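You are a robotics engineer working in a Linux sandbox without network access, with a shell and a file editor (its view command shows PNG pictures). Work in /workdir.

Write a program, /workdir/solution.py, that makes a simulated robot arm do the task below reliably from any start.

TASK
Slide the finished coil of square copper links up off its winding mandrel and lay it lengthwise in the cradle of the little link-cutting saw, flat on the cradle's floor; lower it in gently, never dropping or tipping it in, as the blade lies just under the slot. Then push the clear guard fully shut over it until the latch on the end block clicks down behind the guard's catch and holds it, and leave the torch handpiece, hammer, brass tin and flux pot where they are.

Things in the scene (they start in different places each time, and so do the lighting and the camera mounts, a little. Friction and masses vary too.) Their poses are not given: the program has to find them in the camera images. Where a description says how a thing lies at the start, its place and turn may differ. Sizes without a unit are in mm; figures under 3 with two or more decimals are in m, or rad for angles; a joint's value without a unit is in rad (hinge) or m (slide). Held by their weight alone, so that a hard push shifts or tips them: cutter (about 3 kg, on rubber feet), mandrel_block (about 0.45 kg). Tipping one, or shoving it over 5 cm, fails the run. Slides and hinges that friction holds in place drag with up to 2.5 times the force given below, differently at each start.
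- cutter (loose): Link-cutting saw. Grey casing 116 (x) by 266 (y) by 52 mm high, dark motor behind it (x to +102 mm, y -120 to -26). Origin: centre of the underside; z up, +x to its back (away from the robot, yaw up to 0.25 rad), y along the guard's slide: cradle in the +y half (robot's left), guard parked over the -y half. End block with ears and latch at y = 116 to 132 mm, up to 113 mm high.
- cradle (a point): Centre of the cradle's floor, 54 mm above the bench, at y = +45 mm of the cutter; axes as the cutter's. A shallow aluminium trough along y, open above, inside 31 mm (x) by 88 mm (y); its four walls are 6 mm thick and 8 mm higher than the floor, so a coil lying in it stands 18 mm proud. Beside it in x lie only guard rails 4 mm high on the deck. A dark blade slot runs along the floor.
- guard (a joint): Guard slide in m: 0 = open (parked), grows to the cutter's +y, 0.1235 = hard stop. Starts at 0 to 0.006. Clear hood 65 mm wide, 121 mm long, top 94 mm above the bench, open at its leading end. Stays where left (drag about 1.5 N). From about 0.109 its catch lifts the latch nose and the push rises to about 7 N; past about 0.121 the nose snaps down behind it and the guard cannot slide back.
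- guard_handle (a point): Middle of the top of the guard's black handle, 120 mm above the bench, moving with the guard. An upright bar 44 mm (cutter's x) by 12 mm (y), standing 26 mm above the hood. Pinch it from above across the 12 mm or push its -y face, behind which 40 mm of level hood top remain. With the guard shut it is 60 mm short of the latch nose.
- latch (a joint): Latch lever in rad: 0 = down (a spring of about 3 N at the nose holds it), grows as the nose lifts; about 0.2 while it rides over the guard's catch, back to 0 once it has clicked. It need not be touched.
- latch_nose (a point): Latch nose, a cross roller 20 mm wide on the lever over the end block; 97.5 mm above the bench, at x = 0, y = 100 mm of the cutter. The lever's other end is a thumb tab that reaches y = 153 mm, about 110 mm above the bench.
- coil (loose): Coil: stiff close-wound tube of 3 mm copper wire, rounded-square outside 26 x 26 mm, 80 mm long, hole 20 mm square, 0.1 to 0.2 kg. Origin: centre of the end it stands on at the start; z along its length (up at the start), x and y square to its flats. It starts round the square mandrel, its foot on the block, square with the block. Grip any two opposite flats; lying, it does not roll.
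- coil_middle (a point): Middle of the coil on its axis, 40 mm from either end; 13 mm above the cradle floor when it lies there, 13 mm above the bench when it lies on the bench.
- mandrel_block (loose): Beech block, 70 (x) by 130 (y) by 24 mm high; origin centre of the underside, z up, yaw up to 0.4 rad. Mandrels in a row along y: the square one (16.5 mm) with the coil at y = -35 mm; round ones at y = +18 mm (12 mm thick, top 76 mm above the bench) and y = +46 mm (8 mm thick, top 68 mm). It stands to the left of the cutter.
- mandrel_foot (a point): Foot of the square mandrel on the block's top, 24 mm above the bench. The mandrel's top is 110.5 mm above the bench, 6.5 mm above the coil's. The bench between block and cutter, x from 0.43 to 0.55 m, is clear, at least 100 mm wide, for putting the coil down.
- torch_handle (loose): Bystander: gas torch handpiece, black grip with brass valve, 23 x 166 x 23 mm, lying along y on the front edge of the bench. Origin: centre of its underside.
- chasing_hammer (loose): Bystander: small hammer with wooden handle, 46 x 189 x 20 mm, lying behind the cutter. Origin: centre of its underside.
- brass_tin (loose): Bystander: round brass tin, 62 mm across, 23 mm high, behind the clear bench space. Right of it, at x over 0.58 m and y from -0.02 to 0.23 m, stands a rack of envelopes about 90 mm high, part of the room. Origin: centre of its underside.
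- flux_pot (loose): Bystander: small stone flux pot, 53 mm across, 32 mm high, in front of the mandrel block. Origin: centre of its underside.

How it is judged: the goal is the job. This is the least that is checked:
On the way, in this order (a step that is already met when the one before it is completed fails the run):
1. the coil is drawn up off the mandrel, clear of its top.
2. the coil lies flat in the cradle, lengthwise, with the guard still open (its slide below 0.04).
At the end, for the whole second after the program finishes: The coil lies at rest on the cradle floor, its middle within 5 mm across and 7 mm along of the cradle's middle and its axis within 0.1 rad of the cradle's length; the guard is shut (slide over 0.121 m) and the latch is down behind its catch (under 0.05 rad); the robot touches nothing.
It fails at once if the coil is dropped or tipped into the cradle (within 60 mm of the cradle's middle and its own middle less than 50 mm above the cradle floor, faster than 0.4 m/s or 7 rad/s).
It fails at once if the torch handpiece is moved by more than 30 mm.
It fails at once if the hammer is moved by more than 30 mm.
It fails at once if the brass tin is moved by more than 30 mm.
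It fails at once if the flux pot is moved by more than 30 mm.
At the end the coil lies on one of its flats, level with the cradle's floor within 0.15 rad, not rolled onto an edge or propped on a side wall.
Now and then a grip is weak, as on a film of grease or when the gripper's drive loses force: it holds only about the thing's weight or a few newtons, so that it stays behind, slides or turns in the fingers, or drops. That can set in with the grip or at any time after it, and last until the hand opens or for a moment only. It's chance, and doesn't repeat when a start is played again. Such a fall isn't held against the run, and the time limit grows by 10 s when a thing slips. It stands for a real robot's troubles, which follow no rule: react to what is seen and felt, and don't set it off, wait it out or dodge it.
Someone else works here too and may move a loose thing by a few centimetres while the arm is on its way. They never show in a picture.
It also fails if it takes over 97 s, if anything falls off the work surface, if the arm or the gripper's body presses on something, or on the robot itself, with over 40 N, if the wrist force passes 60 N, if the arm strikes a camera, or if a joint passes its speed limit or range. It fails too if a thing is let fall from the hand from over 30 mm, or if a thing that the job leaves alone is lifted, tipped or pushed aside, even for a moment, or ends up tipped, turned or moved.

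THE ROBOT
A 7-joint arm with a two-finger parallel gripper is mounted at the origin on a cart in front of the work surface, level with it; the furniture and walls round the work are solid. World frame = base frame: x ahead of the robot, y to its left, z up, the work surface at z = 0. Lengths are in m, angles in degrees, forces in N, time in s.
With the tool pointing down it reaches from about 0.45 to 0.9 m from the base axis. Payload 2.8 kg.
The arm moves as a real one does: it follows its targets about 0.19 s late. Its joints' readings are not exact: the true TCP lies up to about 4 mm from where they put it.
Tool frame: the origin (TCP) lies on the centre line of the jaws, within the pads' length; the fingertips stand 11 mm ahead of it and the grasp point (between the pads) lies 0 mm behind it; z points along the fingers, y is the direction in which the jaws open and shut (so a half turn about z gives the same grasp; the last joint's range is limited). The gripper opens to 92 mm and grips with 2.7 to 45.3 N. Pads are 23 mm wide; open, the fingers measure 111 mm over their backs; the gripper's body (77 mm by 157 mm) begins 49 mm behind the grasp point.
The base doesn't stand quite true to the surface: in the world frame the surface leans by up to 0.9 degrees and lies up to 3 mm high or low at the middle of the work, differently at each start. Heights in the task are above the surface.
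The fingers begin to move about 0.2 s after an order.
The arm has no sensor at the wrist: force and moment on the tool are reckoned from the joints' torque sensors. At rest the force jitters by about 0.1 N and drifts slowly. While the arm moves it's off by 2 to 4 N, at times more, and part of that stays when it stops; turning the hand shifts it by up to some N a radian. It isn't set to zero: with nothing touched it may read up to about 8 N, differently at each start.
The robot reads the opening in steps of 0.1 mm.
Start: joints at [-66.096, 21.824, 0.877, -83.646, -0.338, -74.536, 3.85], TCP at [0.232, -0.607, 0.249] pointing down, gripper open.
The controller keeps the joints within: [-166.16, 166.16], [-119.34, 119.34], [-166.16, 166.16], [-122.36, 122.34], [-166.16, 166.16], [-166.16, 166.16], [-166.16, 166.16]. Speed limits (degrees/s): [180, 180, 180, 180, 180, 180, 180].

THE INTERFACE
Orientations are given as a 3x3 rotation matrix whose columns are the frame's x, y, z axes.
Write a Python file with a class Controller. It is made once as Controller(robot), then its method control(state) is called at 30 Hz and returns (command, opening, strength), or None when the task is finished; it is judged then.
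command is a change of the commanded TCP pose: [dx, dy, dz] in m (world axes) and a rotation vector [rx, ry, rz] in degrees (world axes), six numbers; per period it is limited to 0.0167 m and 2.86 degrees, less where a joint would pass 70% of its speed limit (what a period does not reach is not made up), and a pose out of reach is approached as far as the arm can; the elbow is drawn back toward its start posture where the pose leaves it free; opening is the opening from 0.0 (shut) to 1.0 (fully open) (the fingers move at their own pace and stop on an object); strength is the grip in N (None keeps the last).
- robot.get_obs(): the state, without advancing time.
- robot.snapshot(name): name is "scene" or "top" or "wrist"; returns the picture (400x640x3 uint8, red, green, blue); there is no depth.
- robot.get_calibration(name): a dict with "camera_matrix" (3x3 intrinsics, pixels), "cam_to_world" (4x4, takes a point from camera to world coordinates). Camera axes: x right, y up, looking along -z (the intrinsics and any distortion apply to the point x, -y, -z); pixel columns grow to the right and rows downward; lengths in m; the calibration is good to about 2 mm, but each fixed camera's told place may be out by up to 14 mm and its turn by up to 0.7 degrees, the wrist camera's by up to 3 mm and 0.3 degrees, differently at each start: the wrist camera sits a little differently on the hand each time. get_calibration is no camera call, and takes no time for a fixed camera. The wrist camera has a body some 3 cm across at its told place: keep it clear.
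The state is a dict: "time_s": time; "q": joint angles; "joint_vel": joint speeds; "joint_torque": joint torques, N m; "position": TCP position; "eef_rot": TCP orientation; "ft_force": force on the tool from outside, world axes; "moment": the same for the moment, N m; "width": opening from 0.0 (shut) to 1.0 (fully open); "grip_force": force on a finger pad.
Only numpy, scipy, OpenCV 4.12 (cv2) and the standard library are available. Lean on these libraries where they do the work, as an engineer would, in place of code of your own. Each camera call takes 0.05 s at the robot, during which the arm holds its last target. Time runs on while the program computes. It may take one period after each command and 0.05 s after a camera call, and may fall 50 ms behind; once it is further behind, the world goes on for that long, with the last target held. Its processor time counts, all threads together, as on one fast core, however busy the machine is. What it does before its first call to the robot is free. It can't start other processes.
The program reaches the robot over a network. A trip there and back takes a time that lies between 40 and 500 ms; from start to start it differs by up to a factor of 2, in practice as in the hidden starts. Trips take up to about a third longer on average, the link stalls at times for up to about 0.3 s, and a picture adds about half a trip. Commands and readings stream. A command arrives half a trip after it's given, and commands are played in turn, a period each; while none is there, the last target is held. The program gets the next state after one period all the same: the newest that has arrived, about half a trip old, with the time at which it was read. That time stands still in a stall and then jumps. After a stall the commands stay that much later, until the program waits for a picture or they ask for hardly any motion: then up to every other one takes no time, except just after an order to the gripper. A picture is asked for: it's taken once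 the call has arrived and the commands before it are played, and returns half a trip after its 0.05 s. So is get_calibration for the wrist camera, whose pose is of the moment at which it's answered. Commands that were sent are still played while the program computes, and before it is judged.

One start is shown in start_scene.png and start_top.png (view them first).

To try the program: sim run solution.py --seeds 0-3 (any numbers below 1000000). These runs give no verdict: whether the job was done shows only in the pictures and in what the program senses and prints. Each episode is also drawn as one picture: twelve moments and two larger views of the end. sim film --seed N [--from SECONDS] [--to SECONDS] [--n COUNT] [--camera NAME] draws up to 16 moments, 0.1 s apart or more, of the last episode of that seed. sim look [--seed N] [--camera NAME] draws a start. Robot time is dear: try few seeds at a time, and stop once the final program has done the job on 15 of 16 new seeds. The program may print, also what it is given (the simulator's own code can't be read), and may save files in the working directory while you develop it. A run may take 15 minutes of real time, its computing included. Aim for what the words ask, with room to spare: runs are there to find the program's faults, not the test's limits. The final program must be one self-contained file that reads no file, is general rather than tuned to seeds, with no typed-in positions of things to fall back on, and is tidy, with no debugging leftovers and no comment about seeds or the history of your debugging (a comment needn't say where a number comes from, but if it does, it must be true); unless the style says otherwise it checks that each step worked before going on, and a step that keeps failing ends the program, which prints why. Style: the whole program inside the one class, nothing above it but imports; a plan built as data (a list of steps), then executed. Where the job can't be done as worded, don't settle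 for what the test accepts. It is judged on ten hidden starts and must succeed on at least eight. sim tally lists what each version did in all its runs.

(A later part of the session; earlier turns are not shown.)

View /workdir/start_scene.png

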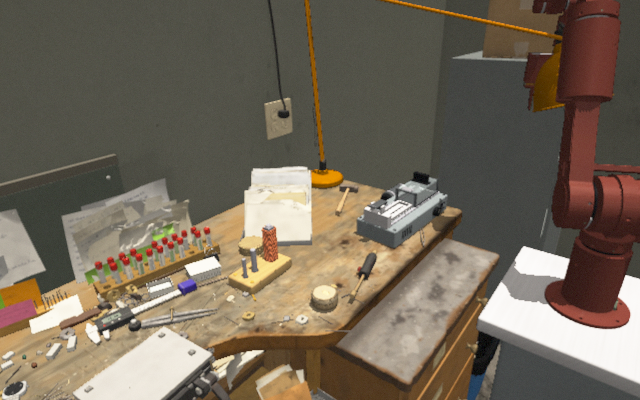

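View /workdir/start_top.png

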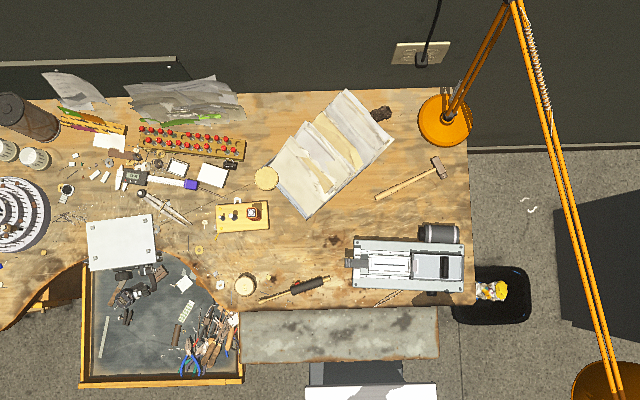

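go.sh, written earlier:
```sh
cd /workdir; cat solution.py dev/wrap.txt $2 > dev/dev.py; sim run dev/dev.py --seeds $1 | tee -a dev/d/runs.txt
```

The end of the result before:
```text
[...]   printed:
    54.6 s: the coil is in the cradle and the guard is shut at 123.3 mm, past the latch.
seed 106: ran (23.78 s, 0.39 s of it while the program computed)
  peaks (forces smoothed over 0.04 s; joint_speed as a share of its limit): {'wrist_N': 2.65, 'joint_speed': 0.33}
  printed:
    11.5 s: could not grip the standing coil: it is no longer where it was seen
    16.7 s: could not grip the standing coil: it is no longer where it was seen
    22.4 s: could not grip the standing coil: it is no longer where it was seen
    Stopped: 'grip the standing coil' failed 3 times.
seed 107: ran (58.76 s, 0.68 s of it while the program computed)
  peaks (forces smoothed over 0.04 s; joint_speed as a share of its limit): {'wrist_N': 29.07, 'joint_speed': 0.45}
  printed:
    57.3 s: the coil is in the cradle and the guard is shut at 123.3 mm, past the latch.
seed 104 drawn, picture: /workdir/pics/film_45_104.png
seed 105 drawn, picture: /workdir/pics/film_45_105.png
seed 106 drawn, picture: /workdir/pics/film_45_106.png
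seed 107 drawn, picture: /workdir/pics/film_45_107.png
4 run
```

```bash
cd /workdir && bash dev/go.sh 106; K=$(grep "key" dev/d/runs.txt | tail -1 | awk '{print $2}'); python3 -m dev.v $K
```

View /tmp/a.png

```text
seed 106: ran (67.45 s, 1.24 s of it while the program computed)
  peaks (forces smoothed over 0.04 s; joint_speed as a share of its limit): {'wrist_N': 29.63, 'joint_speed': 0.33}
  printed:
    key 8042007c
    6.3 find saw  saw 500.9 -42.9 -3.3 -7.4 -0.1 -0.0
    8.9 find coil  coil 596.2 294.3 61.8 8.4 90.0 0.0
    11.5 s: could not grip the standing coil: it is no longer where it was seen
    14.4 find coil  coil 596.5 293.8 62.0 8.5 90.0 0.0
    17.0 s: could not grip the standing coil: it is no longer where it was seen
    20.0 find coil  coil 596.5 293.7 61.9 8.3 90.0 0.0
    25.9 grip standing coil  coil 597.0 293.1 64.1 98.3 90.0 0.0 tcp/coil -20.0 0.0 7.5 0.0 -25.8 0.0 w 26.0
    28.2 draw coil up  tcp/coil -18.6 0.0 4.7 0.0 -25.8 0.0 w 26.0
       touch -3.6
    37.3 lay coil on bench  coil 490.0 223.4 12.2 90.0 0.0 0.0
    41.9 grip lying coil  coil 490.0 222.4 11.7 90.2 0.0 0.0 tcp/coil 0.0 0.0 10.3 0.0 0.0 0.0 w 26.0
    45.5 carry coil to saw  saw 501.2 -43.8 -4.1 -7.6 -0.1 -0.0 tcp/coil -0.1 0.0 10.0 0.0 0.0 0.0 w 26.0
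       touch -1.0
    50.6 lower coil into cradle  coil/saw 0.1 44.9 65.9 90.0 0.0 0.1
    52.9 check coil's seat  saw 501.1 -43.7 -4.3 -7.5 -0.1 -0.0 coil/saw -1.5 46.1 65.7 89.7 -0.0 0.1
    64.2 push guard shut  saw 501.1 -43.7 -4.3 -7.5 -0.1 -0.0
    66.0 check latch  saw 501.3 -43.3 -4.2 -7.5 -0.1 -0.0 slide 123.0
    66.0 s: the coil is in the cradle and the guard is shut at 123.0 mm, past the latch.
    agree [24, 11, 11, 12, 13]
seed 106 drawn, picture: /workdir/pics/film_46_106.png
1 run
```

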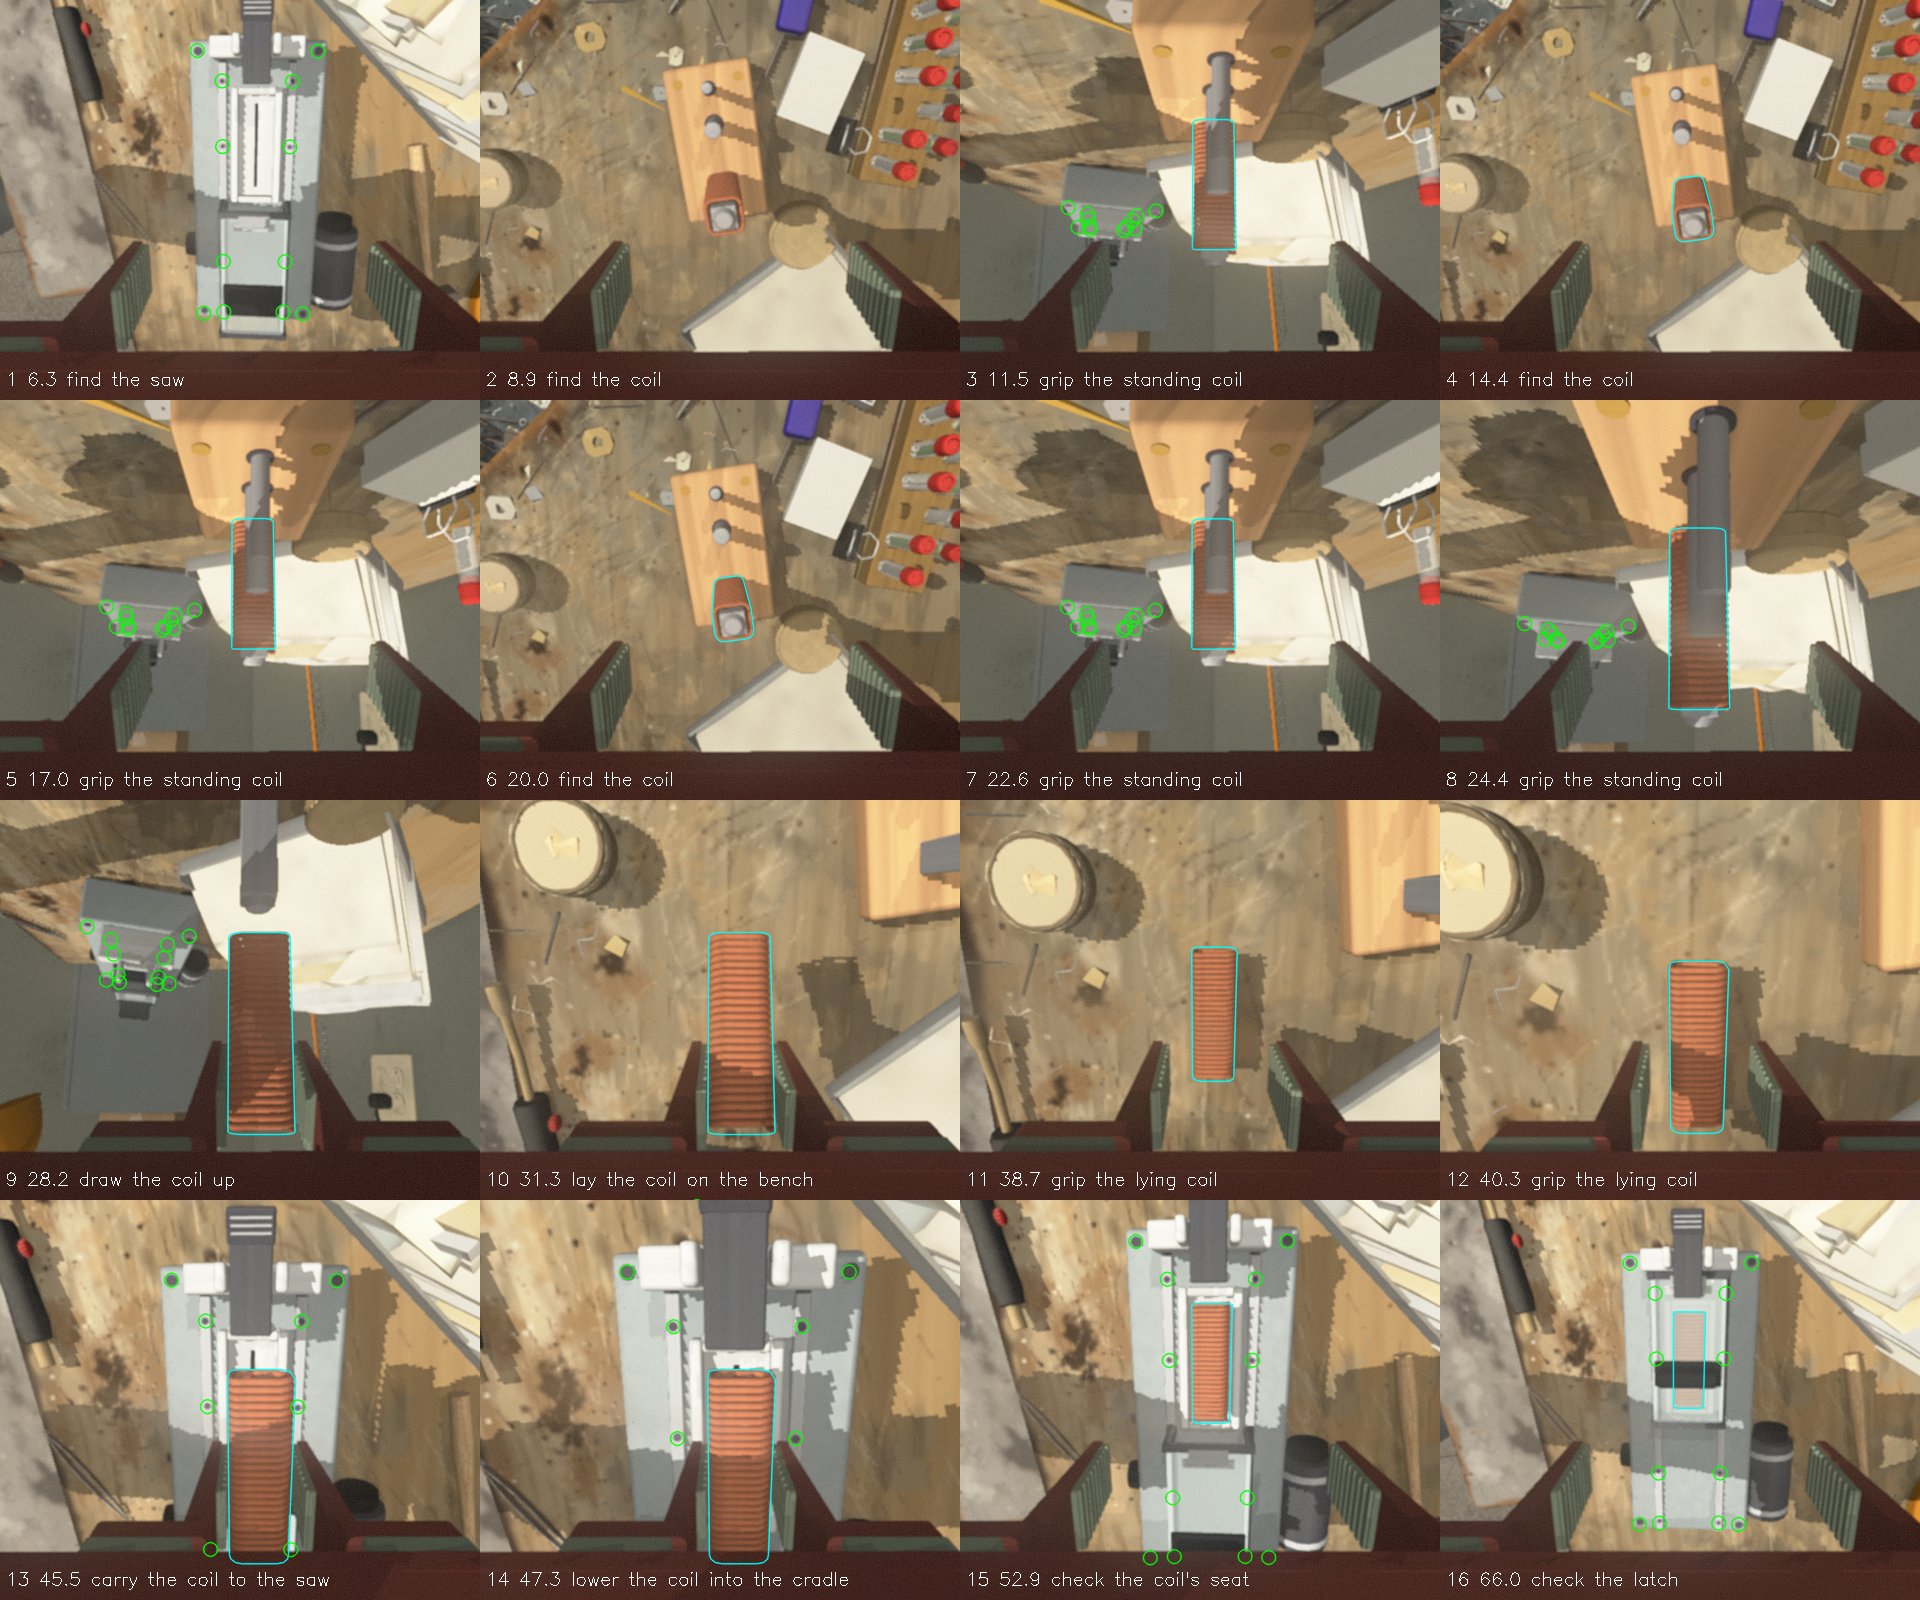

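```bash
cd /workdir && cat > dev/t13.py <<'EOF'
import pickle,cv2,numpy as np,sys,glob,warnings
warnings.simplefilter('ignore')
sys.path.insert(0,'.')
from solution import Controller as C
c=C.__new__(C)
L,V=pickle.load(open('dev/d/r_8042007c.pkl','rb'))
ims=[]
for v in V:
    if 'standing' in v['step']:
        view=C.View(v['img'].astype('f4'),v['K'],v['cam'],v['hand'],v['free'])
        c.saw=v['saw'];c.off_mandrel=False;c.coil=v['coil']
        bl=c.copper_blobs(view)[:4];im=v['img'].copy();cv2.drawContours(im,bl,-1,(0,255,255),1)
        red,yellow=c.hues(cv2.GaussianBlur(view.image,None,1.0));cp=red-.35*yellow
        th=np.percentile(cp[(view.free>0)&(yellow>.1)&(cp<.2)][::7],90)+.09
        seen=c.fit_standing([view],c.coil,(20,10,5,3),turn=0)
        print(th,[round(c.overlap(view,o,c.coil),2) for o in bl],[round(c.overlap(view,o,seen),2) for o in bl],(seen-c.coil)[:3,3].round(4))
        m=np.dstack([np.clip(cp*800,0,255),(cp>th)*255,c.mask_mandrels(view,c.coil).free*80]).astype('u1')
        ims.append(np.vstack([im[80:330,200:440],m[80:330,200:440]]))
cv2.imwrite('/tmp/a.png',cv2.resize(np.hstack(ims)[...,::-1],None,fx=1.8,fy=1.8))
EOF
python3 dev/t13.py
```

View /tmp/a.png

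```text
0.1948013 [0.56, 0.02, 0.04, 0.0] [0.59, 0.02, 0.04, 0.0] [ 0.0014 -0.006   0.    ]
0.19289145 [0.65, 0.13, 0.0, 0.0] [0.59, 0.2, 0.0, 0.0] [ 0.0012 -0.0058  0.0032]
0.19490556 [0.89, 0.0] [0.9, 0.0] [ 0.0012 -0.0057  0.0032]
0.20724586 [0.64, 0.19, 0.0, 0.0] [0.64, 0.21, 0.0, 0.0] [ 0.0006 -0.0019 -0.0006]
```

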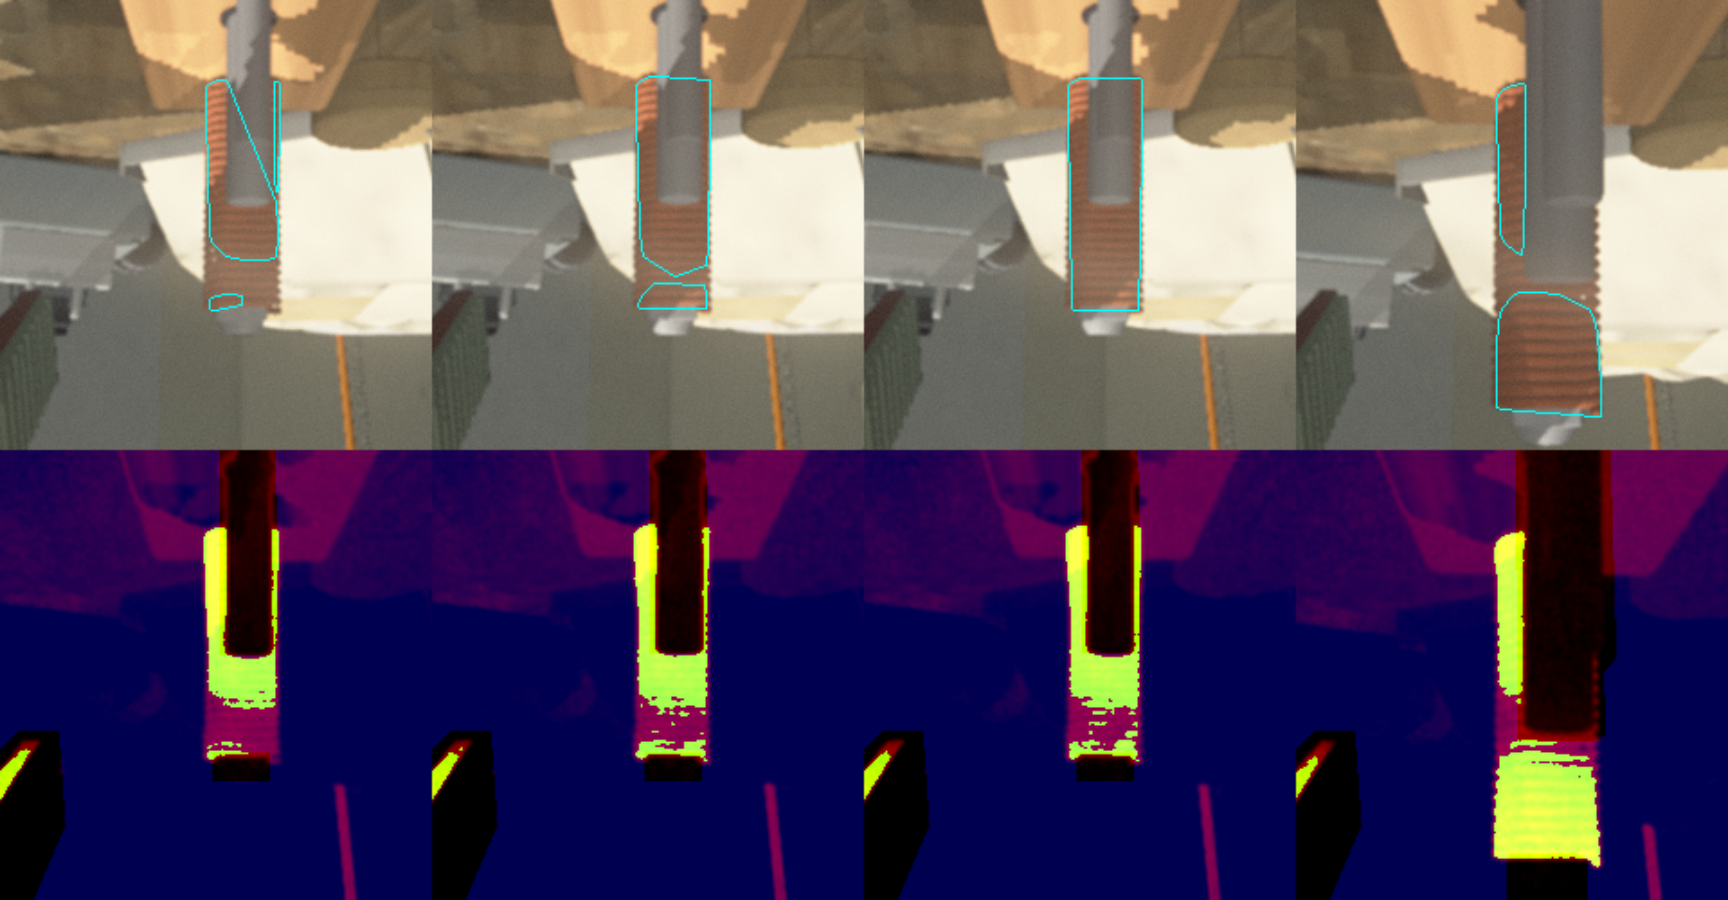

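```bash
cd /workdir && cat > dev/t17.py <<'EOF'
import pickle,cv2,numpy as np,sys,glob,warnings
warnings.simplefilter('ignore')
sys.path.insert(0,'.')
from solution import Controller as C
c=C.__new__(C)
def blobs(view,hue,gap):
    red,yellow=c.hues(cv2.GaussianBlur(view.image,None,1.0));cp=red-.35*yellow
    wood=np.percentile(cp[(view.free>0)&(yellow>.1)&(cp<.2)][::7],90)
    m=cp>wood+.09
    if hue: m|=(cp>wood+hue[0])&(yellow<hue[1]*red)&(cp>hue[2])
    mask=np.uint8(m&(yellow>.4*red)&(yellow<1.3*red))*view.free
    mask=cv2.morphologyEx(mask,cv2.MORPH_OPEN,np.ones((2,2))) if hue else mask
    mask=cv2.morphologyEx(mask,cv2.MORPH_CLOSE,np.ones((7,7)));mask=cv2.morphologyEx(mask,cv2.MORPH_OPEN,np.ones((2,2)))
    if gap:
        mask=cv2.morphologyEx(mask,cv2.MORPH_OPEN,np.ones((4,4)));mask=cv2.morphologyEx(mask,cv2.MORPH_CLOSE,np.ones((gap,gap)))
    o=cv2.findContours(mask,cv2.RETR_EXTERNAL,cv2.CHAIN_APPROX_SIMPLE)[0]
    return sorted((cv2.convexHull(x) for x in o),key=cv2.contourArea,reverse=True)
var=[(None,0),(None,25),((.03,.85,.1),0),((.03,.85,.1),25),((0,.85,.1),25),((.03,.95,.1),25),((.03,.85,.1),35)]
R=[];N=[]
for f in sorted(glob.glob('dev/d/r_*.pkl')):
    L,V=pickle.load(open(f,'rb'))
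    for i,v in enumerate(V[2:]):
        if 'free' not in v or 'latch' in v['step'] or (f[8:16]=='94be1c8d' and v['st']['time_s']>44): continue
        view=C.View(v['img'].astype('f4'),v['K'],v['cam'],v['hand'],v['free'])
        c.saw=v['saw'];c.off_mandrel=v['off'];c.block=np.eye(4) if v['coil'] is not None else None;c.guard_pushed=False
        if v['held'] is not None: c.held=v['held'];P=v['hand']@c.fit_held(view)
        elif 'seat' in v['step']: c.update_saw(view);P=c.recognise_coil(view,c.seat())
        elif 'find' in v['step']: P=c.recognise_coil(view)
        else: c.coil=v['coil'];P=c.fit_standing([view],c.coil,(20,10,5,3),turn=0) if c.standing() else c.fit_lying(view,c.coil,(20,10,5,3))
        bloom=cv2.GaussianBlur(np.maximum(view.image.mean(2)-150,0),None,25)[...,None]
        rr=[]
        for im in (view.image,view.image+bloom*.4,view.image*(.94,1,1.03)+12,view.image*(1.06,1,.97)):
            w=view._replace(image=np.clip(im,0,255).astype('f4'))
            rr.append([max([c.overlap(w,o,P) for o in blobs(w,*a)[:1]],default=0) for a in var])
        R.append(rr);N.append((f[8:16],i+2,v['step']))
R=np.array(R);print(R.shape)
for k in range(4):
    print('cond',k);print(' min',R[:,k].min(0).round(2));print(' <.8',(R[:,k]<.8).sum(0),' <.7',(R[:,k]<.7).sum(0),'mean',R[:,k].mean(0).round(3))
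for i in np.where(R[:,0].min(1)<.78)[0]: print(N[i],R[i,0].round(2))
EOF
python3 dev/t17.py
```

```text
(182, 4, 7)
cond 0
 min [0.59 0.   0.71 0.66 0.66 0.66 0.66]
 <.8 [ 4 16 14 43 44 44 43]  <.7 [ 3  2  0 10 10 10 10] mean [0.928 0.888 0.897 0.855 0.855 0.855 0.855]
cond 1
 min [0.48 0.   0.71 0.66 0.66 0.66 0.66]
 <.8 [ 5 18 14 44 43 45 44]  <.7 [ 4  3  0 11 11 11 11] mean [0.924 0.889 0.897 0.855 0.855 0.855 0.855]
cond 2
 min [0.4  0.38 0.48 0.45 0.45 0.66 0.45]
 <.8 [ 5 18 18 46 46 46 46]  <.7 [ 4  4  4 12 12 11 12] mean [0.925 0.888 0.89  0.853 0.853 0.854 0.853]
cond 3
 min [0.75 0.   0.71 0.   0.   0.   0.  ]
 <.8 [ 1 16 14 45 43 44 45]  <.7 [ 0  2  0 11 11 11 11] mean [0.932 0.887 0.897 0.851 0.85  0.851 0.851]
('0553df17', 2, 'find the coil') [0.87 0.79 0.79 0.71 0.71 0.71 0.71]
('0553df17', 3, 'grip the standing coil') [0.83 0.8  0.79 0.74 0.74 0.74 0.74]
('15d32320', 2, 'find the coil') [0.89 0.83 0.81 0.73 0.73 0.73 0.73]
('15d32320', 3, 'grip the standing coil') [0.86 0.83 0.81 0.74 0.74 0.74 0.74]
('17cf46bc', 2, 'find the coil') [0.83 0.79 0.79 0.74 0.74 0.74 0.74]
('17cf46bc', 3, 'find the coil') [0.81 0.76 0.76 0.68 0.68 0.68 0.68]
('20e5c9c3', 2, 'find the coil') [0.86 0.77 0.77 0.68 0.68 0.68 0.68]
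('20e5c9c3', 5, 'draw the coil up') [0.99 0.   0.96 0.94 0.94 0.94 0.94]
('259a59ad', 2, 'find the coil') [0.89 0.84 0.84 0.74 0.74 0.74 0.74]
('259a59ad', 10, 'find the coil') [0.89 0.82 0.83 0.77 0.77 0.77 0.77]
('259a59ad', 14, 'find the coil') [0.91 0.84 0.84 0.77 0.77 0.77 0.77]
('56915898', 2, 'find the coil') [0.86 0.82 0.82 0.76 0.76 0.76 0.76]
('56915898', 3, 'grip the standing coil') [0.75 0.71 0.71 0.66 0.66 0.66 0.66]
('5ac0c73f', 2, 'find the coil') [0.87 0.8  0.81 0.74 0.74 0.74 0.74]
('5ac0c73f', 3, 'find the coil') [0.86 0.77 0.77 0.68 0.68 0.68 0.68]
('5ac0c73f', 15, 'find the coil') [0.91 0.85 0.84 0.78 0.78 0.78 0.78]
('69c577a8', 2, 'find the coil') [0.83 0.79 0.79 0.7  0.7  0.7  0.7 ]
('69c577a8', 3, 'grip the standing coil') [0.87 0.83 0.83 0.76 0.77 0.76 0.76]
('719314fa', 2, 'find the coil') [0.92 0.   0.86 0.77 0.77 0.77 0.77]
('8042007c', 2, 'find the coil') [0.84 0.76 0.76 0.67 0.67 0.67 0.67]
('8042007c', 3, 'grip the standing coil') [0.59 0.82 0.85 0.78 0.78 0.79 0.78]
('8042007c', 4, 'find the coil') [0.84 0.77 0.77 0.68 0.68 0.68 0.68]
('8042007c', 5, 'grip the standing coil') [0.59 0.87 0.86 0.8  0.79 0.79 0.8 ]
('8042007c', 6, 'find the coil') [0.84 0.76 0.76 0.68 0.68 0.68 0.68]
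('8042007c', 7, 'grip the standing coil') [0.9  0.87 0.85 0.79 0.79 0.78 0.79]
('8042007c', 8, 'grip the standing coil') [0.64 0.92 0.94 0.89 0.89 0.89 0.89]
('94be1c8d', 2, 'find the coil') [0.83 0.76 0.76 0.69 0.69 0.69 0.69]
('ad7b33ab', 2, 'find the coil') [0.87 0.84 0.84 0.77 0.77 0.77 0.77]
('ad7b33ab', 3, 'grip the standing coil') [0.9  0.85 0.84 0.78 0.78 0.78 0.78]
('dd9eb586', 2, 'find the coil') [0.88 0.8  0.8  0.71 0.71 0.71 0.71]
('e8494abe', 2, 'find the coil') [0.87 0.79 0.79 0.7  0.7  0.7  0.7 ]
('ed262547', 2, 'find the coil') [0.83 0.76 0.75 0.68 0.68 0.68 0.68]
('ed262547', 3, 'grip the standing coil') [0.9  0.83 0.83 0.76 0.76 0.76 0.76]
('ed262547', 6, 'find the coil') [0.9  0.84 0.84 0.77 0.77 0.77 0.77]
('ed262547', 7, 'find the coil') [0.89 0.82 0.82 0.76 0.76 0.76 0.76]
```

```bash
cd /workdir && python3 - <<'EOF'
s=open('dev/t17.py').read()
i=s.index("    mask=cv2.morphologyEx(mask,cv2.MORPH_OPEN,np.ones((2,2))) if hue");j=s.index("    o=cv2.findContours")
s=s[:i]+"    mask=cv2.morphologyEx(cv2.medianBlur(mask,3),cv2.MORPH_CLOSE,np.ones((gap,gap)))\n"+s[j:]
i=s.index("var=[");j=s.index("R=[];")
s=s[:i]+"var=[(None,7),(None,21),((.03,.85,.1),7),((.03,.85,.1),13),((.03,.85,.1),21),((0,.85,.1),13),((.03,.95,.1),13),((0,.95,.1),13)]\n"+s[j:]
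open('dev/t17.py','w').write(s)
EOF
python3 dev/t17.py
```

```text
(182, 4, 8)
cond 0
 min [0.55 0.   0.76 0.76 0.   0.75 0.76 0.  ]
 <.8 [ 5 11  1  1 11  1  1  2]  <.7 [ 4 10  0  0 10  0  0  1] mean [0.935 0.896 0.938 0.938 0.889 0.937 0.937 0.931]
cond 1
 min [0.45 0.   0.76 0.76 0.   0.75 0.76 0.  ]
 <.8 [ 5 11  1  1 11  1  1  2]  <.7 [ 4 10  0  0 10  0  0  1] mean [0.934 0.9   0.939 0.939 0.891 0.938 0.938 0.932]
cond 2
 min [0.37 0.   0.48 0.49 0.   0.49 0.76 0.76]
 <.8 [5 7 5 4 4 4 1 1]  <.7 [4 6 4 3 3 3 0 0] mean [0.937 0.927 0.939 0.94  0.933 0.94  0.946 0.946]
cond 3
 min [0.68 0.   0.75 0.   0.   0.   0.   0.  ]
 <.8 [ 2 11  1  2 14  5  4 10]  <.7 [ 1 10  0  1 13  4  3  9] mean [0.94  0.893 0.936 0.931 0.874 0.913 0.92  0.895]
('17cf46bc', 3, 'find the coil') [0.82 0.82 0.82 0.82 0.   0.82 0.82 0.82]
('20e5c9c3', 5, 'draw the coil up') [0.97 0.   0.97 0.97 0.   0.97 0.97 0.97]
('56915898', 3, 'grip the standing coil') [0.76 0.76 0.76 0.76 0.76 0.75 0.76 0.75]
('69c577a8', 2, 'find the coil') [0.83 0.   0.83 0.83 0.   0.83 0.83 0.83]
('719314fa', 2, 'find the coil') [0.9 0.  0.9 0.9 0.  0.9 0.9 0. ]
('8042007c', 2, 'find the coil') [0.86 0.   0.86 0.86 0.   0.86 0.86 0.86]
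('8042007c', 3, 'grip the standing coil') [0.57 0.85 0.9  0.9  0.9  0.89 0.92 0.92]
('8042007c', 4, 'find the coil') [0.86 0.   0.86 0.86 0.   0.86 0.86 0.86]
('8042007c', 5, 'grip the standing coil') [0.55 0.88 0.9  0.9  0.9  0.89 0.89 0.9 ]
('8042007c', 7, 'grip the standing coil') [0.58 0.89 0.9  0.9  0.9  0.9  0.91 0.9 ]
('8042007c', 8, 'grip the standing coil') [0.65 0.65 0.94 0.94 0.94 0.94 0.94 0.94]
('94be1c8d', 2, 'find the coil') [0.89 0.   0.89 0.89 0.   0.89 0.89 0.89]
('dd9eb586', 2, 'find the coil') [0.89 0.   0.89 0.89 0.   0.89 0.89 0.89]
('e8494abe', 2, 'find the coil') [0.89 0.   0.89 0.89 0.   0.89 0.89 0.89]
('ed262547', 2, 'find the coil') [0.86 0.   0.86 0.86 0.   0.86 0.86 0.86]
```

```bash
cd /workdir && cat > /tmp/e.py <<'EOF'
from dev.ed import *
between("    def copper_blobs(self, view):","    def coil_blob(",'''    def copper_blobs(self, view):
        """Outlines of the copper-coloured patches, largest first. The light's colour varies, so
        copper is what is clearly redder than the wood in the same picture; where glare has washed
        it out, its hue still tells."""
        red, yellow = self.hues(cv2.GaussianBlur(view.image, None, 1.0))
        copper = red - 0.35 * yellow
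        wood = np.percentile(copper[(view.free > 0) & (yellow > 0.1) & (copper < 0.2)][::7], 90)
        strong = (copper > wood + 0.09) & (yellow < 1.3 * red)
        washed_out = (copper > max(wood + 0.03, 0.1)) & (yellow < 0.9 * red)
        mask = cv2.medianBlur(np.uint8((strong | washed_out) & (yellow > 0.4 * red)) * view.free, 3)
        size = 3 if view.hand is None else 7
        _, labels = cv2.connectedComponents(cv2.morphologyEx(mask, cv2.MORPH_CLOSE, np.ones((size, size))))
        patches = Counter(labels[mask > 0].tolist()).most_common(6)
        return [cv2.convexHull(cv2.findNonZero(np.uint8(labels == label))) for label, _ in patches if label]

''')
rep("self.copper_blobs(view)[:4]","self.copper_blobs(view)")
rep("outline, seen) for outline in outlines) < 0.6)","outline, seen) for outline in outlines) < 0.5)")
save()
s=open('dev/t17.py').read()
i=s.index("var=[");j=s.index("R=[];")
s=s[:i]+"var=[()]\nblobs=lambda w:c.copper_blobs(w)\n"+s[j:]
open('dev/t17.py','w').write(s)
EOF
PYTHONPATH=. python3 /tmp/e.py; python3 dev/t17.py; python3 dev/t16.py | cut -c1-100
```

```text
(182, 4, 1)
cond 0
 min [0.76]
 <.8 [2]  <.7 [0] mean [0.938]
cond 1
 min [0.76]
 <.8 [2]  <.7 [0] mean [0.939]
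cond 2
 min [0.58]
 <.8 [3]  <.7 [2] mean [0.942]
cond 3
 min [0.75]
 <.8 [2]  <.7 [0] mean [0.935]
('56915898', 3, 'grip the standing coil') [0.76]
0553df17 | 517,293   2   0   0 | 522,290   0   1   1 |   0,  0 --- --- --- |   0,  0 --- --- 589 
132e4166 | 538,277   0   4   0 | 546,272   2   1   4 |   0,  0 --- 860 --- |   0,  0 --- --- --- 
15d32320 | 501,339 ---   2   1 | 508,335   5   0   1 |   0,  0 --- --- --- |   0,  0 --- --- --- 
17cf46bc | 525,332   1   1   0 | 531,330   0   2   0 |   0,  0 --- --- --- |   0,  0 --- --- --- 
20e5c9c3 | 492,285   3   1   1 | 496,282   1   1   1 | 745,432 ---   0 --- |   0,  0 --- --- --- 
56915898 | 517,301   0   0   1 | 524,299   1   0   1 |   0,  0 --- 847 --- |   0,  0 --- --- --- 
69c577a8 | 588,272   2   0   0 | 593,271   1   1   0 | 747,429 ---  11 --- |   0,  0 --- --- --- 
719314fa | 541,316   0   0   0 | 545,315   1   1   1 |   0,  0 --- 865 --- |   0,  0 --- --- --- 
ad7b33ab | 558,250   0   0   0 | 564,246   0   0   1 |   0,  0 --- --- --- | 583,246 ---   0 --- 
dd9eb586 | 600,313   1   1   1 | 606,310   0   2   0 |   0,  0 --- 863 877 |   0,  0 --- 407 --- 
e8494abe | 578,276   5   0   2 | 583,274   0   0   0 |   0,  0 --- 859 --- |   0,  0 --- --- --- 
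e9a0a042 | 520,279   2   1   1 | 524,275   0   0   1 |   0,  0 --- --- --- |   0,  0 --- --- ---
```

```bash
cd /workdir && cat > dev/t18.py <<'EOF'
import pickle,cv2,numpy as np,sys,glob,warnings
warnings.simplefilter('ignore')
src=open('solution.py').read().replace("        if score < 0.45:","        LOG.append(score)\n        if score < 0.45:").replace("        if agreeing < 0.7 * len","        LOG.append(agreeing/len(points))\n        if agreeing < 0.7 * len").replace("        if agreeing >= 7:","        LOG.append(agreeing)\n        if agreeing >= 7:")
LOG=[];ns={'LOG':LOG};exec(src,ns);C=ns['Controller'];c=C.__new__(C)
def conds(im):
    im=im.astype('f4');bloom=cv2.GaussianBlur(np.maximum(im.mean(2)-150,0),None,25)[...,None]
    return [np.clip(x,0,255).astype('f4') for x in (im,im+bloom*.4,im*(.94,1,1.03)+12,im*(1.06,1,.95),im*.7,im*1.2)]
for f in sorted(glob.glob('dev/d/s_*.pkl')):
    st,D=pickle.load(open(f,'rb'));im,cal=D['top'];P=[];LOG.clear()
    for x in conds(im):
        try: P.append(c.spot_saw(C.View(x,cal['camera_matrix'],cal['cam_to_world'],None,None))[:2,3])
        except C.Failure: P.append(np.zeros(2))
    print(f[8:16],np.round(LOG,2),np.ptp(P,axis=0).round(3))
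for f in sorted(glob.glob('dev/d/r_*.pkl')):
    L,V=pickle.load(open(f,'rb'));print(f[8:16],end=' ')
    for i,v in enumerate(V):
        if 'free' not in v: continue
        view=C.View(None,v['K'],v['cam'],v['hand'],v['free']);c.state=v['st'];LOG.clear();P=[]
        if i==0:
            for x in conds(v['img']):
                try: P.append(c.fit_pads(view._replace(image=x))[:3,3])
                except C.Failure: pass
            print('pads %.2f %.1f'%(min(LOG),np.ptp(P,axis=0).max()*1e3),end=' | ')
        elif any(k in v['step'] for k in ('saw','lower','seat','latch')):
            S=[]
            for x in conds(v['img']):
                c.saw=v['saw'];c.guard_pushed='latch' in v['step'];w=view._replace(image=x)
                c.update_saw(w,.012 if 'find' in v['step'] else .006 if c.guard_pushed else 0);P.append(c.seat()[:3,3])
                if c.guard_pushed:
                    try: S.append(c.measure_slide(w)*1e3)
                    except C.Failure: S.append(0)
            print(v['step'][:3],'%d/%d %.1f'%(LOG[0],min(LOG),np.ptp(P,axis=0).max()*1e3),*(['%.1f-%.1f'%(min(S),max(S))] if S else []),end=' | ')
    print()
EOF
python3 dev/t18.py
```

```text
0553df17 [0.72 0.72 0.69 0.73 0.72 0.69] [0.    0.003]
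132e4166 [0.69 0.69 0.65 0.71 0.69 0.67] [0.003 0.003]
15d32320 [0.69 0.69 0.67 0.7  0.69 0.67] [0. 0.]
17cf46bc [0.68 0.67 0.63 0.7  0.68 0.66] [0.003 0.003]
20e5c9c3 [0.72 0.71 0.7  0.72 0.72 0.69] [0. 0.]
56915898 [0.59 0.58 0.53 0.63 0.6  0.57] [0.    0.003]
69c577a8 [0.74 0.73 0.72 0.74 0.74 0.71] [0.    0.003]
719314fa [0.71 0.71 0.7  0.71 0.71 0.68] [0. 0.]
ad7b33ab [0.66 0.66 0.61 0.69 0.67 0.64] [0. 0.]
dd9eb586 [0.68 0.68 0.66 0.7  0.68 0.66] [0. 0.]
e8494abe [0.68 0.66 0.66 0.68 0.68 0.64] [0. 0.]
e9a0a042 [0.58 0.57 0.56 0.61 0.59 0.56] [0. 0.]
0553df17 pads 1.00 0.0 | fin 22/22 0.5 | car 13/13 0.1 | low 7/7 0.3 | che 10/10 0.2 | che 13/13 0.0 123.3-123.3 | 
15d32320 pads 1.00 0.0 | fin 24/24 0.0 | car 12/12 0.0 | low 10/10 0.0 | che 12/12 0.0 | che 16/16 0.0 123.5-123.5 | 
17cf46bc pads 1.00 0.0 | fin 19/19 0.1 | car 7/7 0.2 | low 8/8 0.5 | che 9/9 0.1 | 
20e5c9c3 pads 1.00 0.0 | fin 22/22 0.0 | car 11/11 0.0 | low 10/10 0.1 | che 10/10 0.0 | che 15/15 0.0 122.3-122.3 | 
259a59ad pads 1.00 0.0 | fin 24/24 0.1 | car 12/12 0.1 | low 10/10 0.2 | che 8/8 0.0 | che 15/15 0.1 123.8-123.8 | 
56915898 pads 1.00 0.0 | fin 25/25 0.1 | car 8/8 0.1 | low 10/10 0.1 | che 12/12 0.1 | che 16/16 0.0 123.0-123.0 | 
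5ac0c73f pads 1.00 0.0 | fin 25/25 0.1 | car 12/12 0.1 | low 10/10 0.2 | che 12/12 0.1 | che 16/16 0.1 123.3-123.3 | 
69c577a8 pads 1.00 0.0 | fin 24/24 0.1 | car 15/15 0.0 | low 11/11 0.3 | che 12/12 0.1 | che 15/15 0.0 123.0-123.0 | 
719314fa pads 1.00 0.0 | fin 21/21 0.0 | car 11/11 0.0 | low 11/10 0.1 | che 12/12 0.0 | 
8042007c pads 1.00 0.0 | fin 24/24 0.0 | car 11/11 0.0 | low 11/11 0.0 | che 12/12 0.1 | che 13/13 0.0 123.0-123.0 | 
94be1c8d pads 1.00 0.0 | fin 21/21 0.1 | car 11/11 0.1 | low 9/9 0.0 | che 12/12 0.0 | 
ad7b33ab pads 1.00 0.0 | fin 24/24 0.1 | car 13/13 0.2 | low 12/12 0.2 | che 11/11 0.1 | 
dd9eb586 pads 1.00 0.0 | fin 24/24 0.1 | car 11/11 0.3 | low 12/12 0.3 | che 12/12 0.1 | che 15/15 0.0 123.0-123.0 | 
e8494abe pads 1.00 0.0 | fin 24/24 0.1 | car 13/13 0.1 | low 12/12 0.2 | che 12/12 0.1 | che 15/15 0.1 123.8-123.8 | 
ed262547 pads 1.00 0.0 | fin 23/23 0.1 | car 13/13 0.0 | low 8/8 0.6 | che 10/10 0.0 | che 12/12 0.0 124.0-124.0 |
```

```bash
cd /workdir && sed -i 's/if score < 0.45:/if score < 0.4:/' solution.py && sim run solution.py --seeds 108-111 | tee -a dev/d/final.txt
```

```text
seed 108: ran (55.56 s, 0.78 s of it while the program computed)
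  peaks (forces smoothed over 0.04 s; joint_speed as a share of its limit): {'wrist_N': 29.57, 'joint_speed': 0.42}; upsets: ['cutter was moved 27 mm at 4.7 s']
  printed:
    54.2 s: the coil is in the cradle and the guard is shut at 123.3 mm, past the latch.
seed 109: ran (55.44 s, 0.57 s of it while the program computed)
  peaks (forces smoothed over 0.04 s; joint_speed as a share of its limit): {'wrist_N': 25.66, 'joint_speed': 0.33}
  printed:
    54.1 s: the coil is in the cradle and the guard is shut at 124.0 mm, past the latch.
seed 110: ran (57.93 s, 0.79 s of it while the program computed)
  peaks (forces smoothed over 0.04 s; joint_speed as a share of its limit): {'wrist_N': 26.77, 'joint_speed': 0.34}
  printed:
    56.5 s: the coil is in the cradle and the guard is shut at 123.5 mm, past the latch.
seed 111: ran (59.39 s, 0.72 s of it while the program computed)
  peaks (forces smoothed over 0.04 s; joint_speed as a share of its limit): {'wrist_N': 26.33, 'joint_speed': 0.45}
  printed:
    58.0 s: the coil is in the cradle and the guard is shut at 123.5 mm, past the latch.
seed 108 drawn, picture: /workdir/pics/film_50_108.png
seed 109 drawn, picture: /workdir/pics/film_50_109.png
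seed 110 drawn, picture: /workdir/pics/film_50_110.png
seed 111 drawn, picture: /workdir/pics/film_50_111.png
4 run
```

```bash
cd /workdir && sim run solution.py --seeds 112-115 | tee -a dev/d/final.txt
```

```text
seed 112: ran (54.43 s, 0.85 s of it while the program computed)
  peaks (forces smoothed over 0.04 s; joint_speed as a share of its limit): {'wrist_N': 27.31, 'joint_speed': 0.49}
  printed:
    53.0 s: the coil is in the cradle and the guard is shut at 124.2 mm, past the latch.
seed 113: ran (53.78 s, 0.85 s of it while the program computed)
  peaks (forces smoothed over 0.04 s; joint_speed as a share of its limit): {'wrist_N': 29.16, 'joint_speed': 0.33}
  printed:
    52.4 s: the coil is in the cradle and the guard is shut at 123.0 mm, past the latch.
seed 114: ran (59.06 s, 0.82 s of it while the program computed)
  peaks (forces smoothed over 0.04 s; joint_speed as a share of its limit): {'wrist_N': 25.88, 'joint_speed': 0.47}
  printed:
    57.6 s: the coil is in the cradle and the guard is shut at 123.5 mm, past the latch.
seed 115: ran (55.69 s, 0.72 s of it while the program computed)
  peaks (forces smoothed over 0.04 s; joint_speed as a share of its limit): {'wrist_N': 25.84, 'joint_speed': 0.36}
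  printed:
    54.3 s: the coil is in the cradle and the guard is shut at 123.3 mm, past the latch.
seed 112 drawn, picture: /workdir/pics/film_54_112.png
seed 113 drawn, picture: /workdir/pics/film_54_113.png
seed 114 drawn, picture: /workdir/pics/film_54_114.png
seed 115 drawn, picture: /workdir/pics/film_54_115.png
4 run
```

```bash
cd /workdir && sim run solution.py --seeds 116-119 | tee -a dev/d/final.txt
```

```text
seed 116: ran (56.42 s, 0.87 s of it while the program computed)
  peaks (forces smoothed over 0.04 s; joint_speed as a share of its limit): {'wrist_N': 23.04, 'joint_speed': 0.45}
  printed:
    55.0 s: the coil is in the cradle and the guard is shut at 124.0 mm, past the latch.
seed 117: ran (57.87 s, 0.91 s of it while the program computed)
  peaks (forces smoothed over 0.04 s; joint_speed as a share of its limit): {'wrist_N': 26.42, 'joint_speed': 0.45}; upsets: ['cutter was moved 29 mm at 5.2 s']
  printed:
    56.4 s: the coil is in the cradle and the guard is shut at 122.5 mm, past the latch.
seed 118: ran (56.35 s, 0.82 s of it while the program computed)
  peaks (forces smoothed over 0.04 s; joint_speed as a share of its limit): {'wrist_N': 28.46, 'joint_speed': 0.34}; upsets: ['cutter was moved 15 mm at 5.2 s']
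  printed:
    54.9 s: the coil is in the cradle and the guard is shut at 123.0 mm, past the latch.
seed 119: ran (59.06 s, 0.74 s of it while the program computed)
  peaks (forces smoothed over 0.04 s; joint_speed as a share of its limit): {'wrist_N': 27.86, 'joint_speed': 0.36}; upsets: ['cutter was moved 27 mm at 35.3 s']
  printed:
    57.7 s: the coil is in the cradle and the guard is shut at 123.0 mm, past the latch.
seed 116 drawn, picture: /workdir/pics/film_58_116.png
seed 117 drawn, picture: /workdir/pics/film_58_117.png
seed 118 drawn, picture: /workdir/pics/film_58_118.png
seed 119 drawn, picture: /workdir/pics/film_58_119.png
4 run
```

```bash
cd /workdir && sim run solution.py --seeds 120-123 | tee -a dev/d/final.txt; sim tally | tail -6; python3 - <<'EOF'
import cv2,glob,numpy as np
T=[]
for s in range(108,124):
    im=cv2.imread(sorted(glob.glob('/workdir/pics/film_*_%d.png'%s))[-1])
    t=cv2.resize(im[675:975,225:405],None,fx=1.35,fy=1.35);cv2.putText(t,str(s),(3,395),0,.7,(0,255,255),2);T.append(t)
cv2.imwrite('/tmp/a.png',np.vstack([np.hstack(T[:8]),np.hstack(T[8:])]))
EOF
```

View /tmp/a.png

```text
seed 120: ran (55.89 s, 0.75 s of it while the program computed)
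  peaks (forces smoothed over 0.04 s; joint_speed as a share of its limit): {'wrist_N': 24.96, 'joint_speed': 0.45}
  printed:
    54.5 s: the coil is in the cradle and the guard is shut at 123.5 mm, past the latch.
seed 121: ran (58.13 s, 0.9 s of it while the program computed)
  peaks (forces smoothed over 0.04 s; joint_speed as a share of its limit): {'wrist_N': 25.11, 'joint_speed': 0.43}; upsets: ['cutter was moved 15 mm at 33.8 s']
  printed:
    56.7 s: the coil is in the cradle and the guard is shut at 123.0 mm, past the latch.
seed 122: ran (56.3 s, 0.8 s of it while the program computed)
  peaks (forces smoothed over 0.04 s; joint_speed as a share of its limit): {'wrist_N': 27.42, 'joint_speed': 0.47}; upsets: ['cutter was moved 25 mm at 33.1 s']
  printed:
    54.9 s: the coil is in the cradle and the guard is shut at 123.0 mm, past the latch.
seed 123: ran (56.98 s, 0.75 s of it while the program computed)
  peaks (forces smoothed over 0.04 s; joint_speed as a share of its limit): {'wrist_N': 24.89, 'joint_speed': 0.43}; upsets: ['cutter was moved 18 mm at 4.9 s']
  printed:
    55.6 s: the coil is in the cradle and the guard is shut at 123.0 mm, past the latch.
seed 120 drawn, picture: /workdir/pics/film_62_120.png
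seed 121 drawn, picture: /workdir/pics/film_62_121.png
seed 122 drawn, picture: /workdir/pics/film_62_122.png
seed 123 drawn, picture: /workdir/pics/film_62_123.png
4 run
version 18, dev/dev.py: 1 runs, on seeds 22; peak wrist force 26 N, highest fall 63 mm, largest shift of a thing to be left alone 0 mm
version 19, solution.py: 4 runs, on seeds 100-103; peak wrist force 27 N, highest fall 0 mm, largest shift of a thing to be left alone 0 mm
version 20, dev/dev.py: 1 runs, on seeds 103; peak wrist force 11 N, highest fall 0 mm, largest shift of a thing to be left alone 0 mm
version 21, solution.py: 4 runs, on seeds 104-107; peak wrist force 29 N, highest fall 0 mm, largest shift of a thing to be left alone 0 mm
version 22, dev/dev.py: 1 runs, on seeds 106; peak wrist force 30 N, highest fall 0 mm, largest shift of a thing to be left alone 0 mm
version 23, solution.py as it stands: 16 runs, on seeds 108-123; peak wrist force 30 N, highest fall 0 mm, largest shift of a thing to be left alone 0 mm
```

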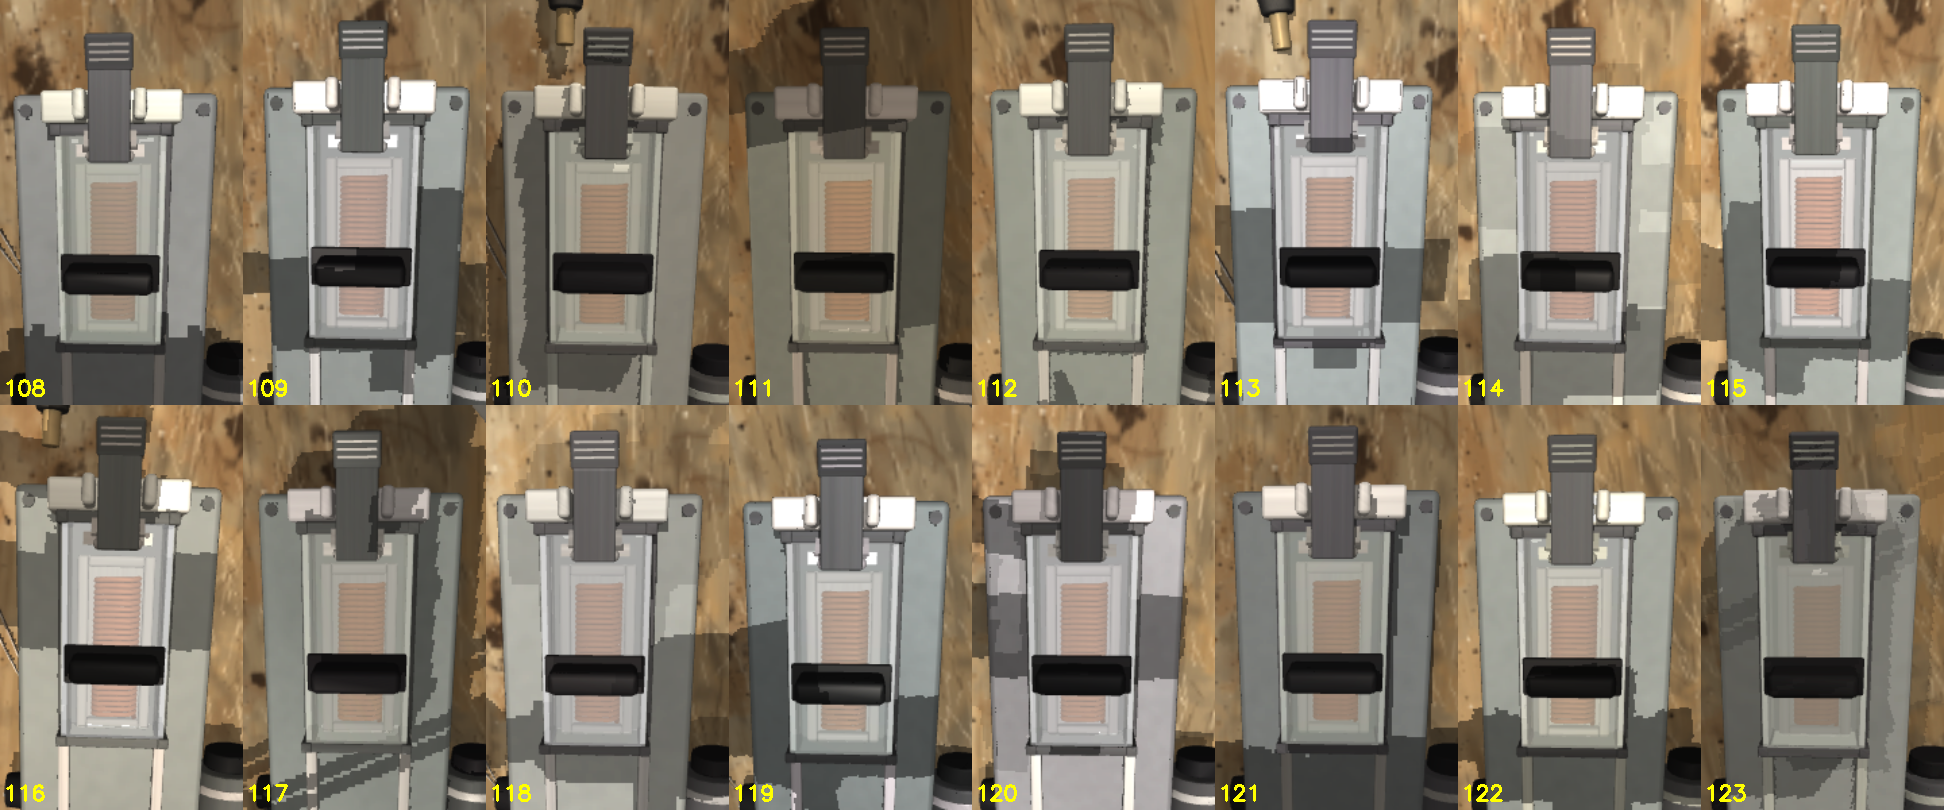

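```bash
cd /workdir && python3 - <<'EOF'
import ast
t=ast.parse(open('solution.py').read());print([type(n).__name__ for n in t.body])
EOF
grep -nE "open\(|pickle|seed|debug|print\(" solution.py; grep -n "#" solution.py | grep -v -- "-----"; wc -l solution.py
```

```text
['ImportFrom', 'ImportFrom', 'ImportFrom', 'Import', 'Import', 'ImportFrom', 'ImportFrom', 'ImportFrom', 'ClassDef']
144:                print(f"{self.state['time_s']:.1f} s: could not {step.name}: {failure}")
146:                    print(f"Stopped: '{step.name}' failed {self.MAX_FAILURES} times.")
149:        print(f"{self.state['time_s']:.1f} s: the coil is in the cradle and the guard is shut "
33:    # Arm and hand.
41:    HAND_BOXES = (((-0.030, -0.079, -0.145), (0.030, 0.079, -0.049)),    # body
42:                  ((-0.045, -0.050, -0.135), (-0.030, 0.050, -0.055)),   # housing on its back
44:                  ((0.051, -0.029, -0.152), (0.091, 0.011, -0.112)),     # camera
45:                  ((-0.030, -0.030, -0.230), (0.030, 0.030, -0.145)),    # last link
46:                  ((-0.075, -0.075, -0.350), (0.075, 0.075, -0.230)))    # wrist
48:    # The room: heights that clear the lamp and the things on the bench, the free strip, and the
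49:    # envelope rack, which stands askew with one corner towards the robot.
54:    # The things, each in its own frame.
56:    OUTLINE_HALF_LENGTH, OUTLINE_FLAT, OUTLINE_CORNER = 0.0388, 0.0073, 0.0055   # as the ribbed coil looks
63:    SAW_BOXES = (((-0.058, -0.133, 0.0), (0.058, 0.133, 0.052)),     # casing
64:                 ((0.058, -0.120, 0.0), (0.102, -0.026, 0.056)),     # motor
65:                 ((-0.0215, -0.005, 0.0), (0.0215, 0.095, 0.062)),   # cradle
66:                 ((-0.038, 0.116, 0.0), (0.038, 0.132, 0.092)),      # end block
67:                 ((-0.016, 0.096, 0.0), (0.016, 0.153, 0.113)),      # latch
68:                 ((-0.033, -0.130, 0.0), (0.033, -0.002, 0.098)),    # parked hood
69:                 ((-0.022, -0.090, 0.0), (0.022, -0.071, 0.120)))    # its handle
75:    HANDLE_BACK, FLANGE_FRONT, HOOD_TOP = -0.0875, -0.073, 0.094   # with the guard parked
751:        # A hue changes sooner on the darker side of an edge, so the exact place is taken from a
752:        # linear mix of red and green that is zero on the outside.
864:        # Each kind of mark: its map, its points, its usual contrast, its vote, its search window.
1050:            if self.block is not None:   # when first seen, it stands on its mandrel
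1113 solution.py
```

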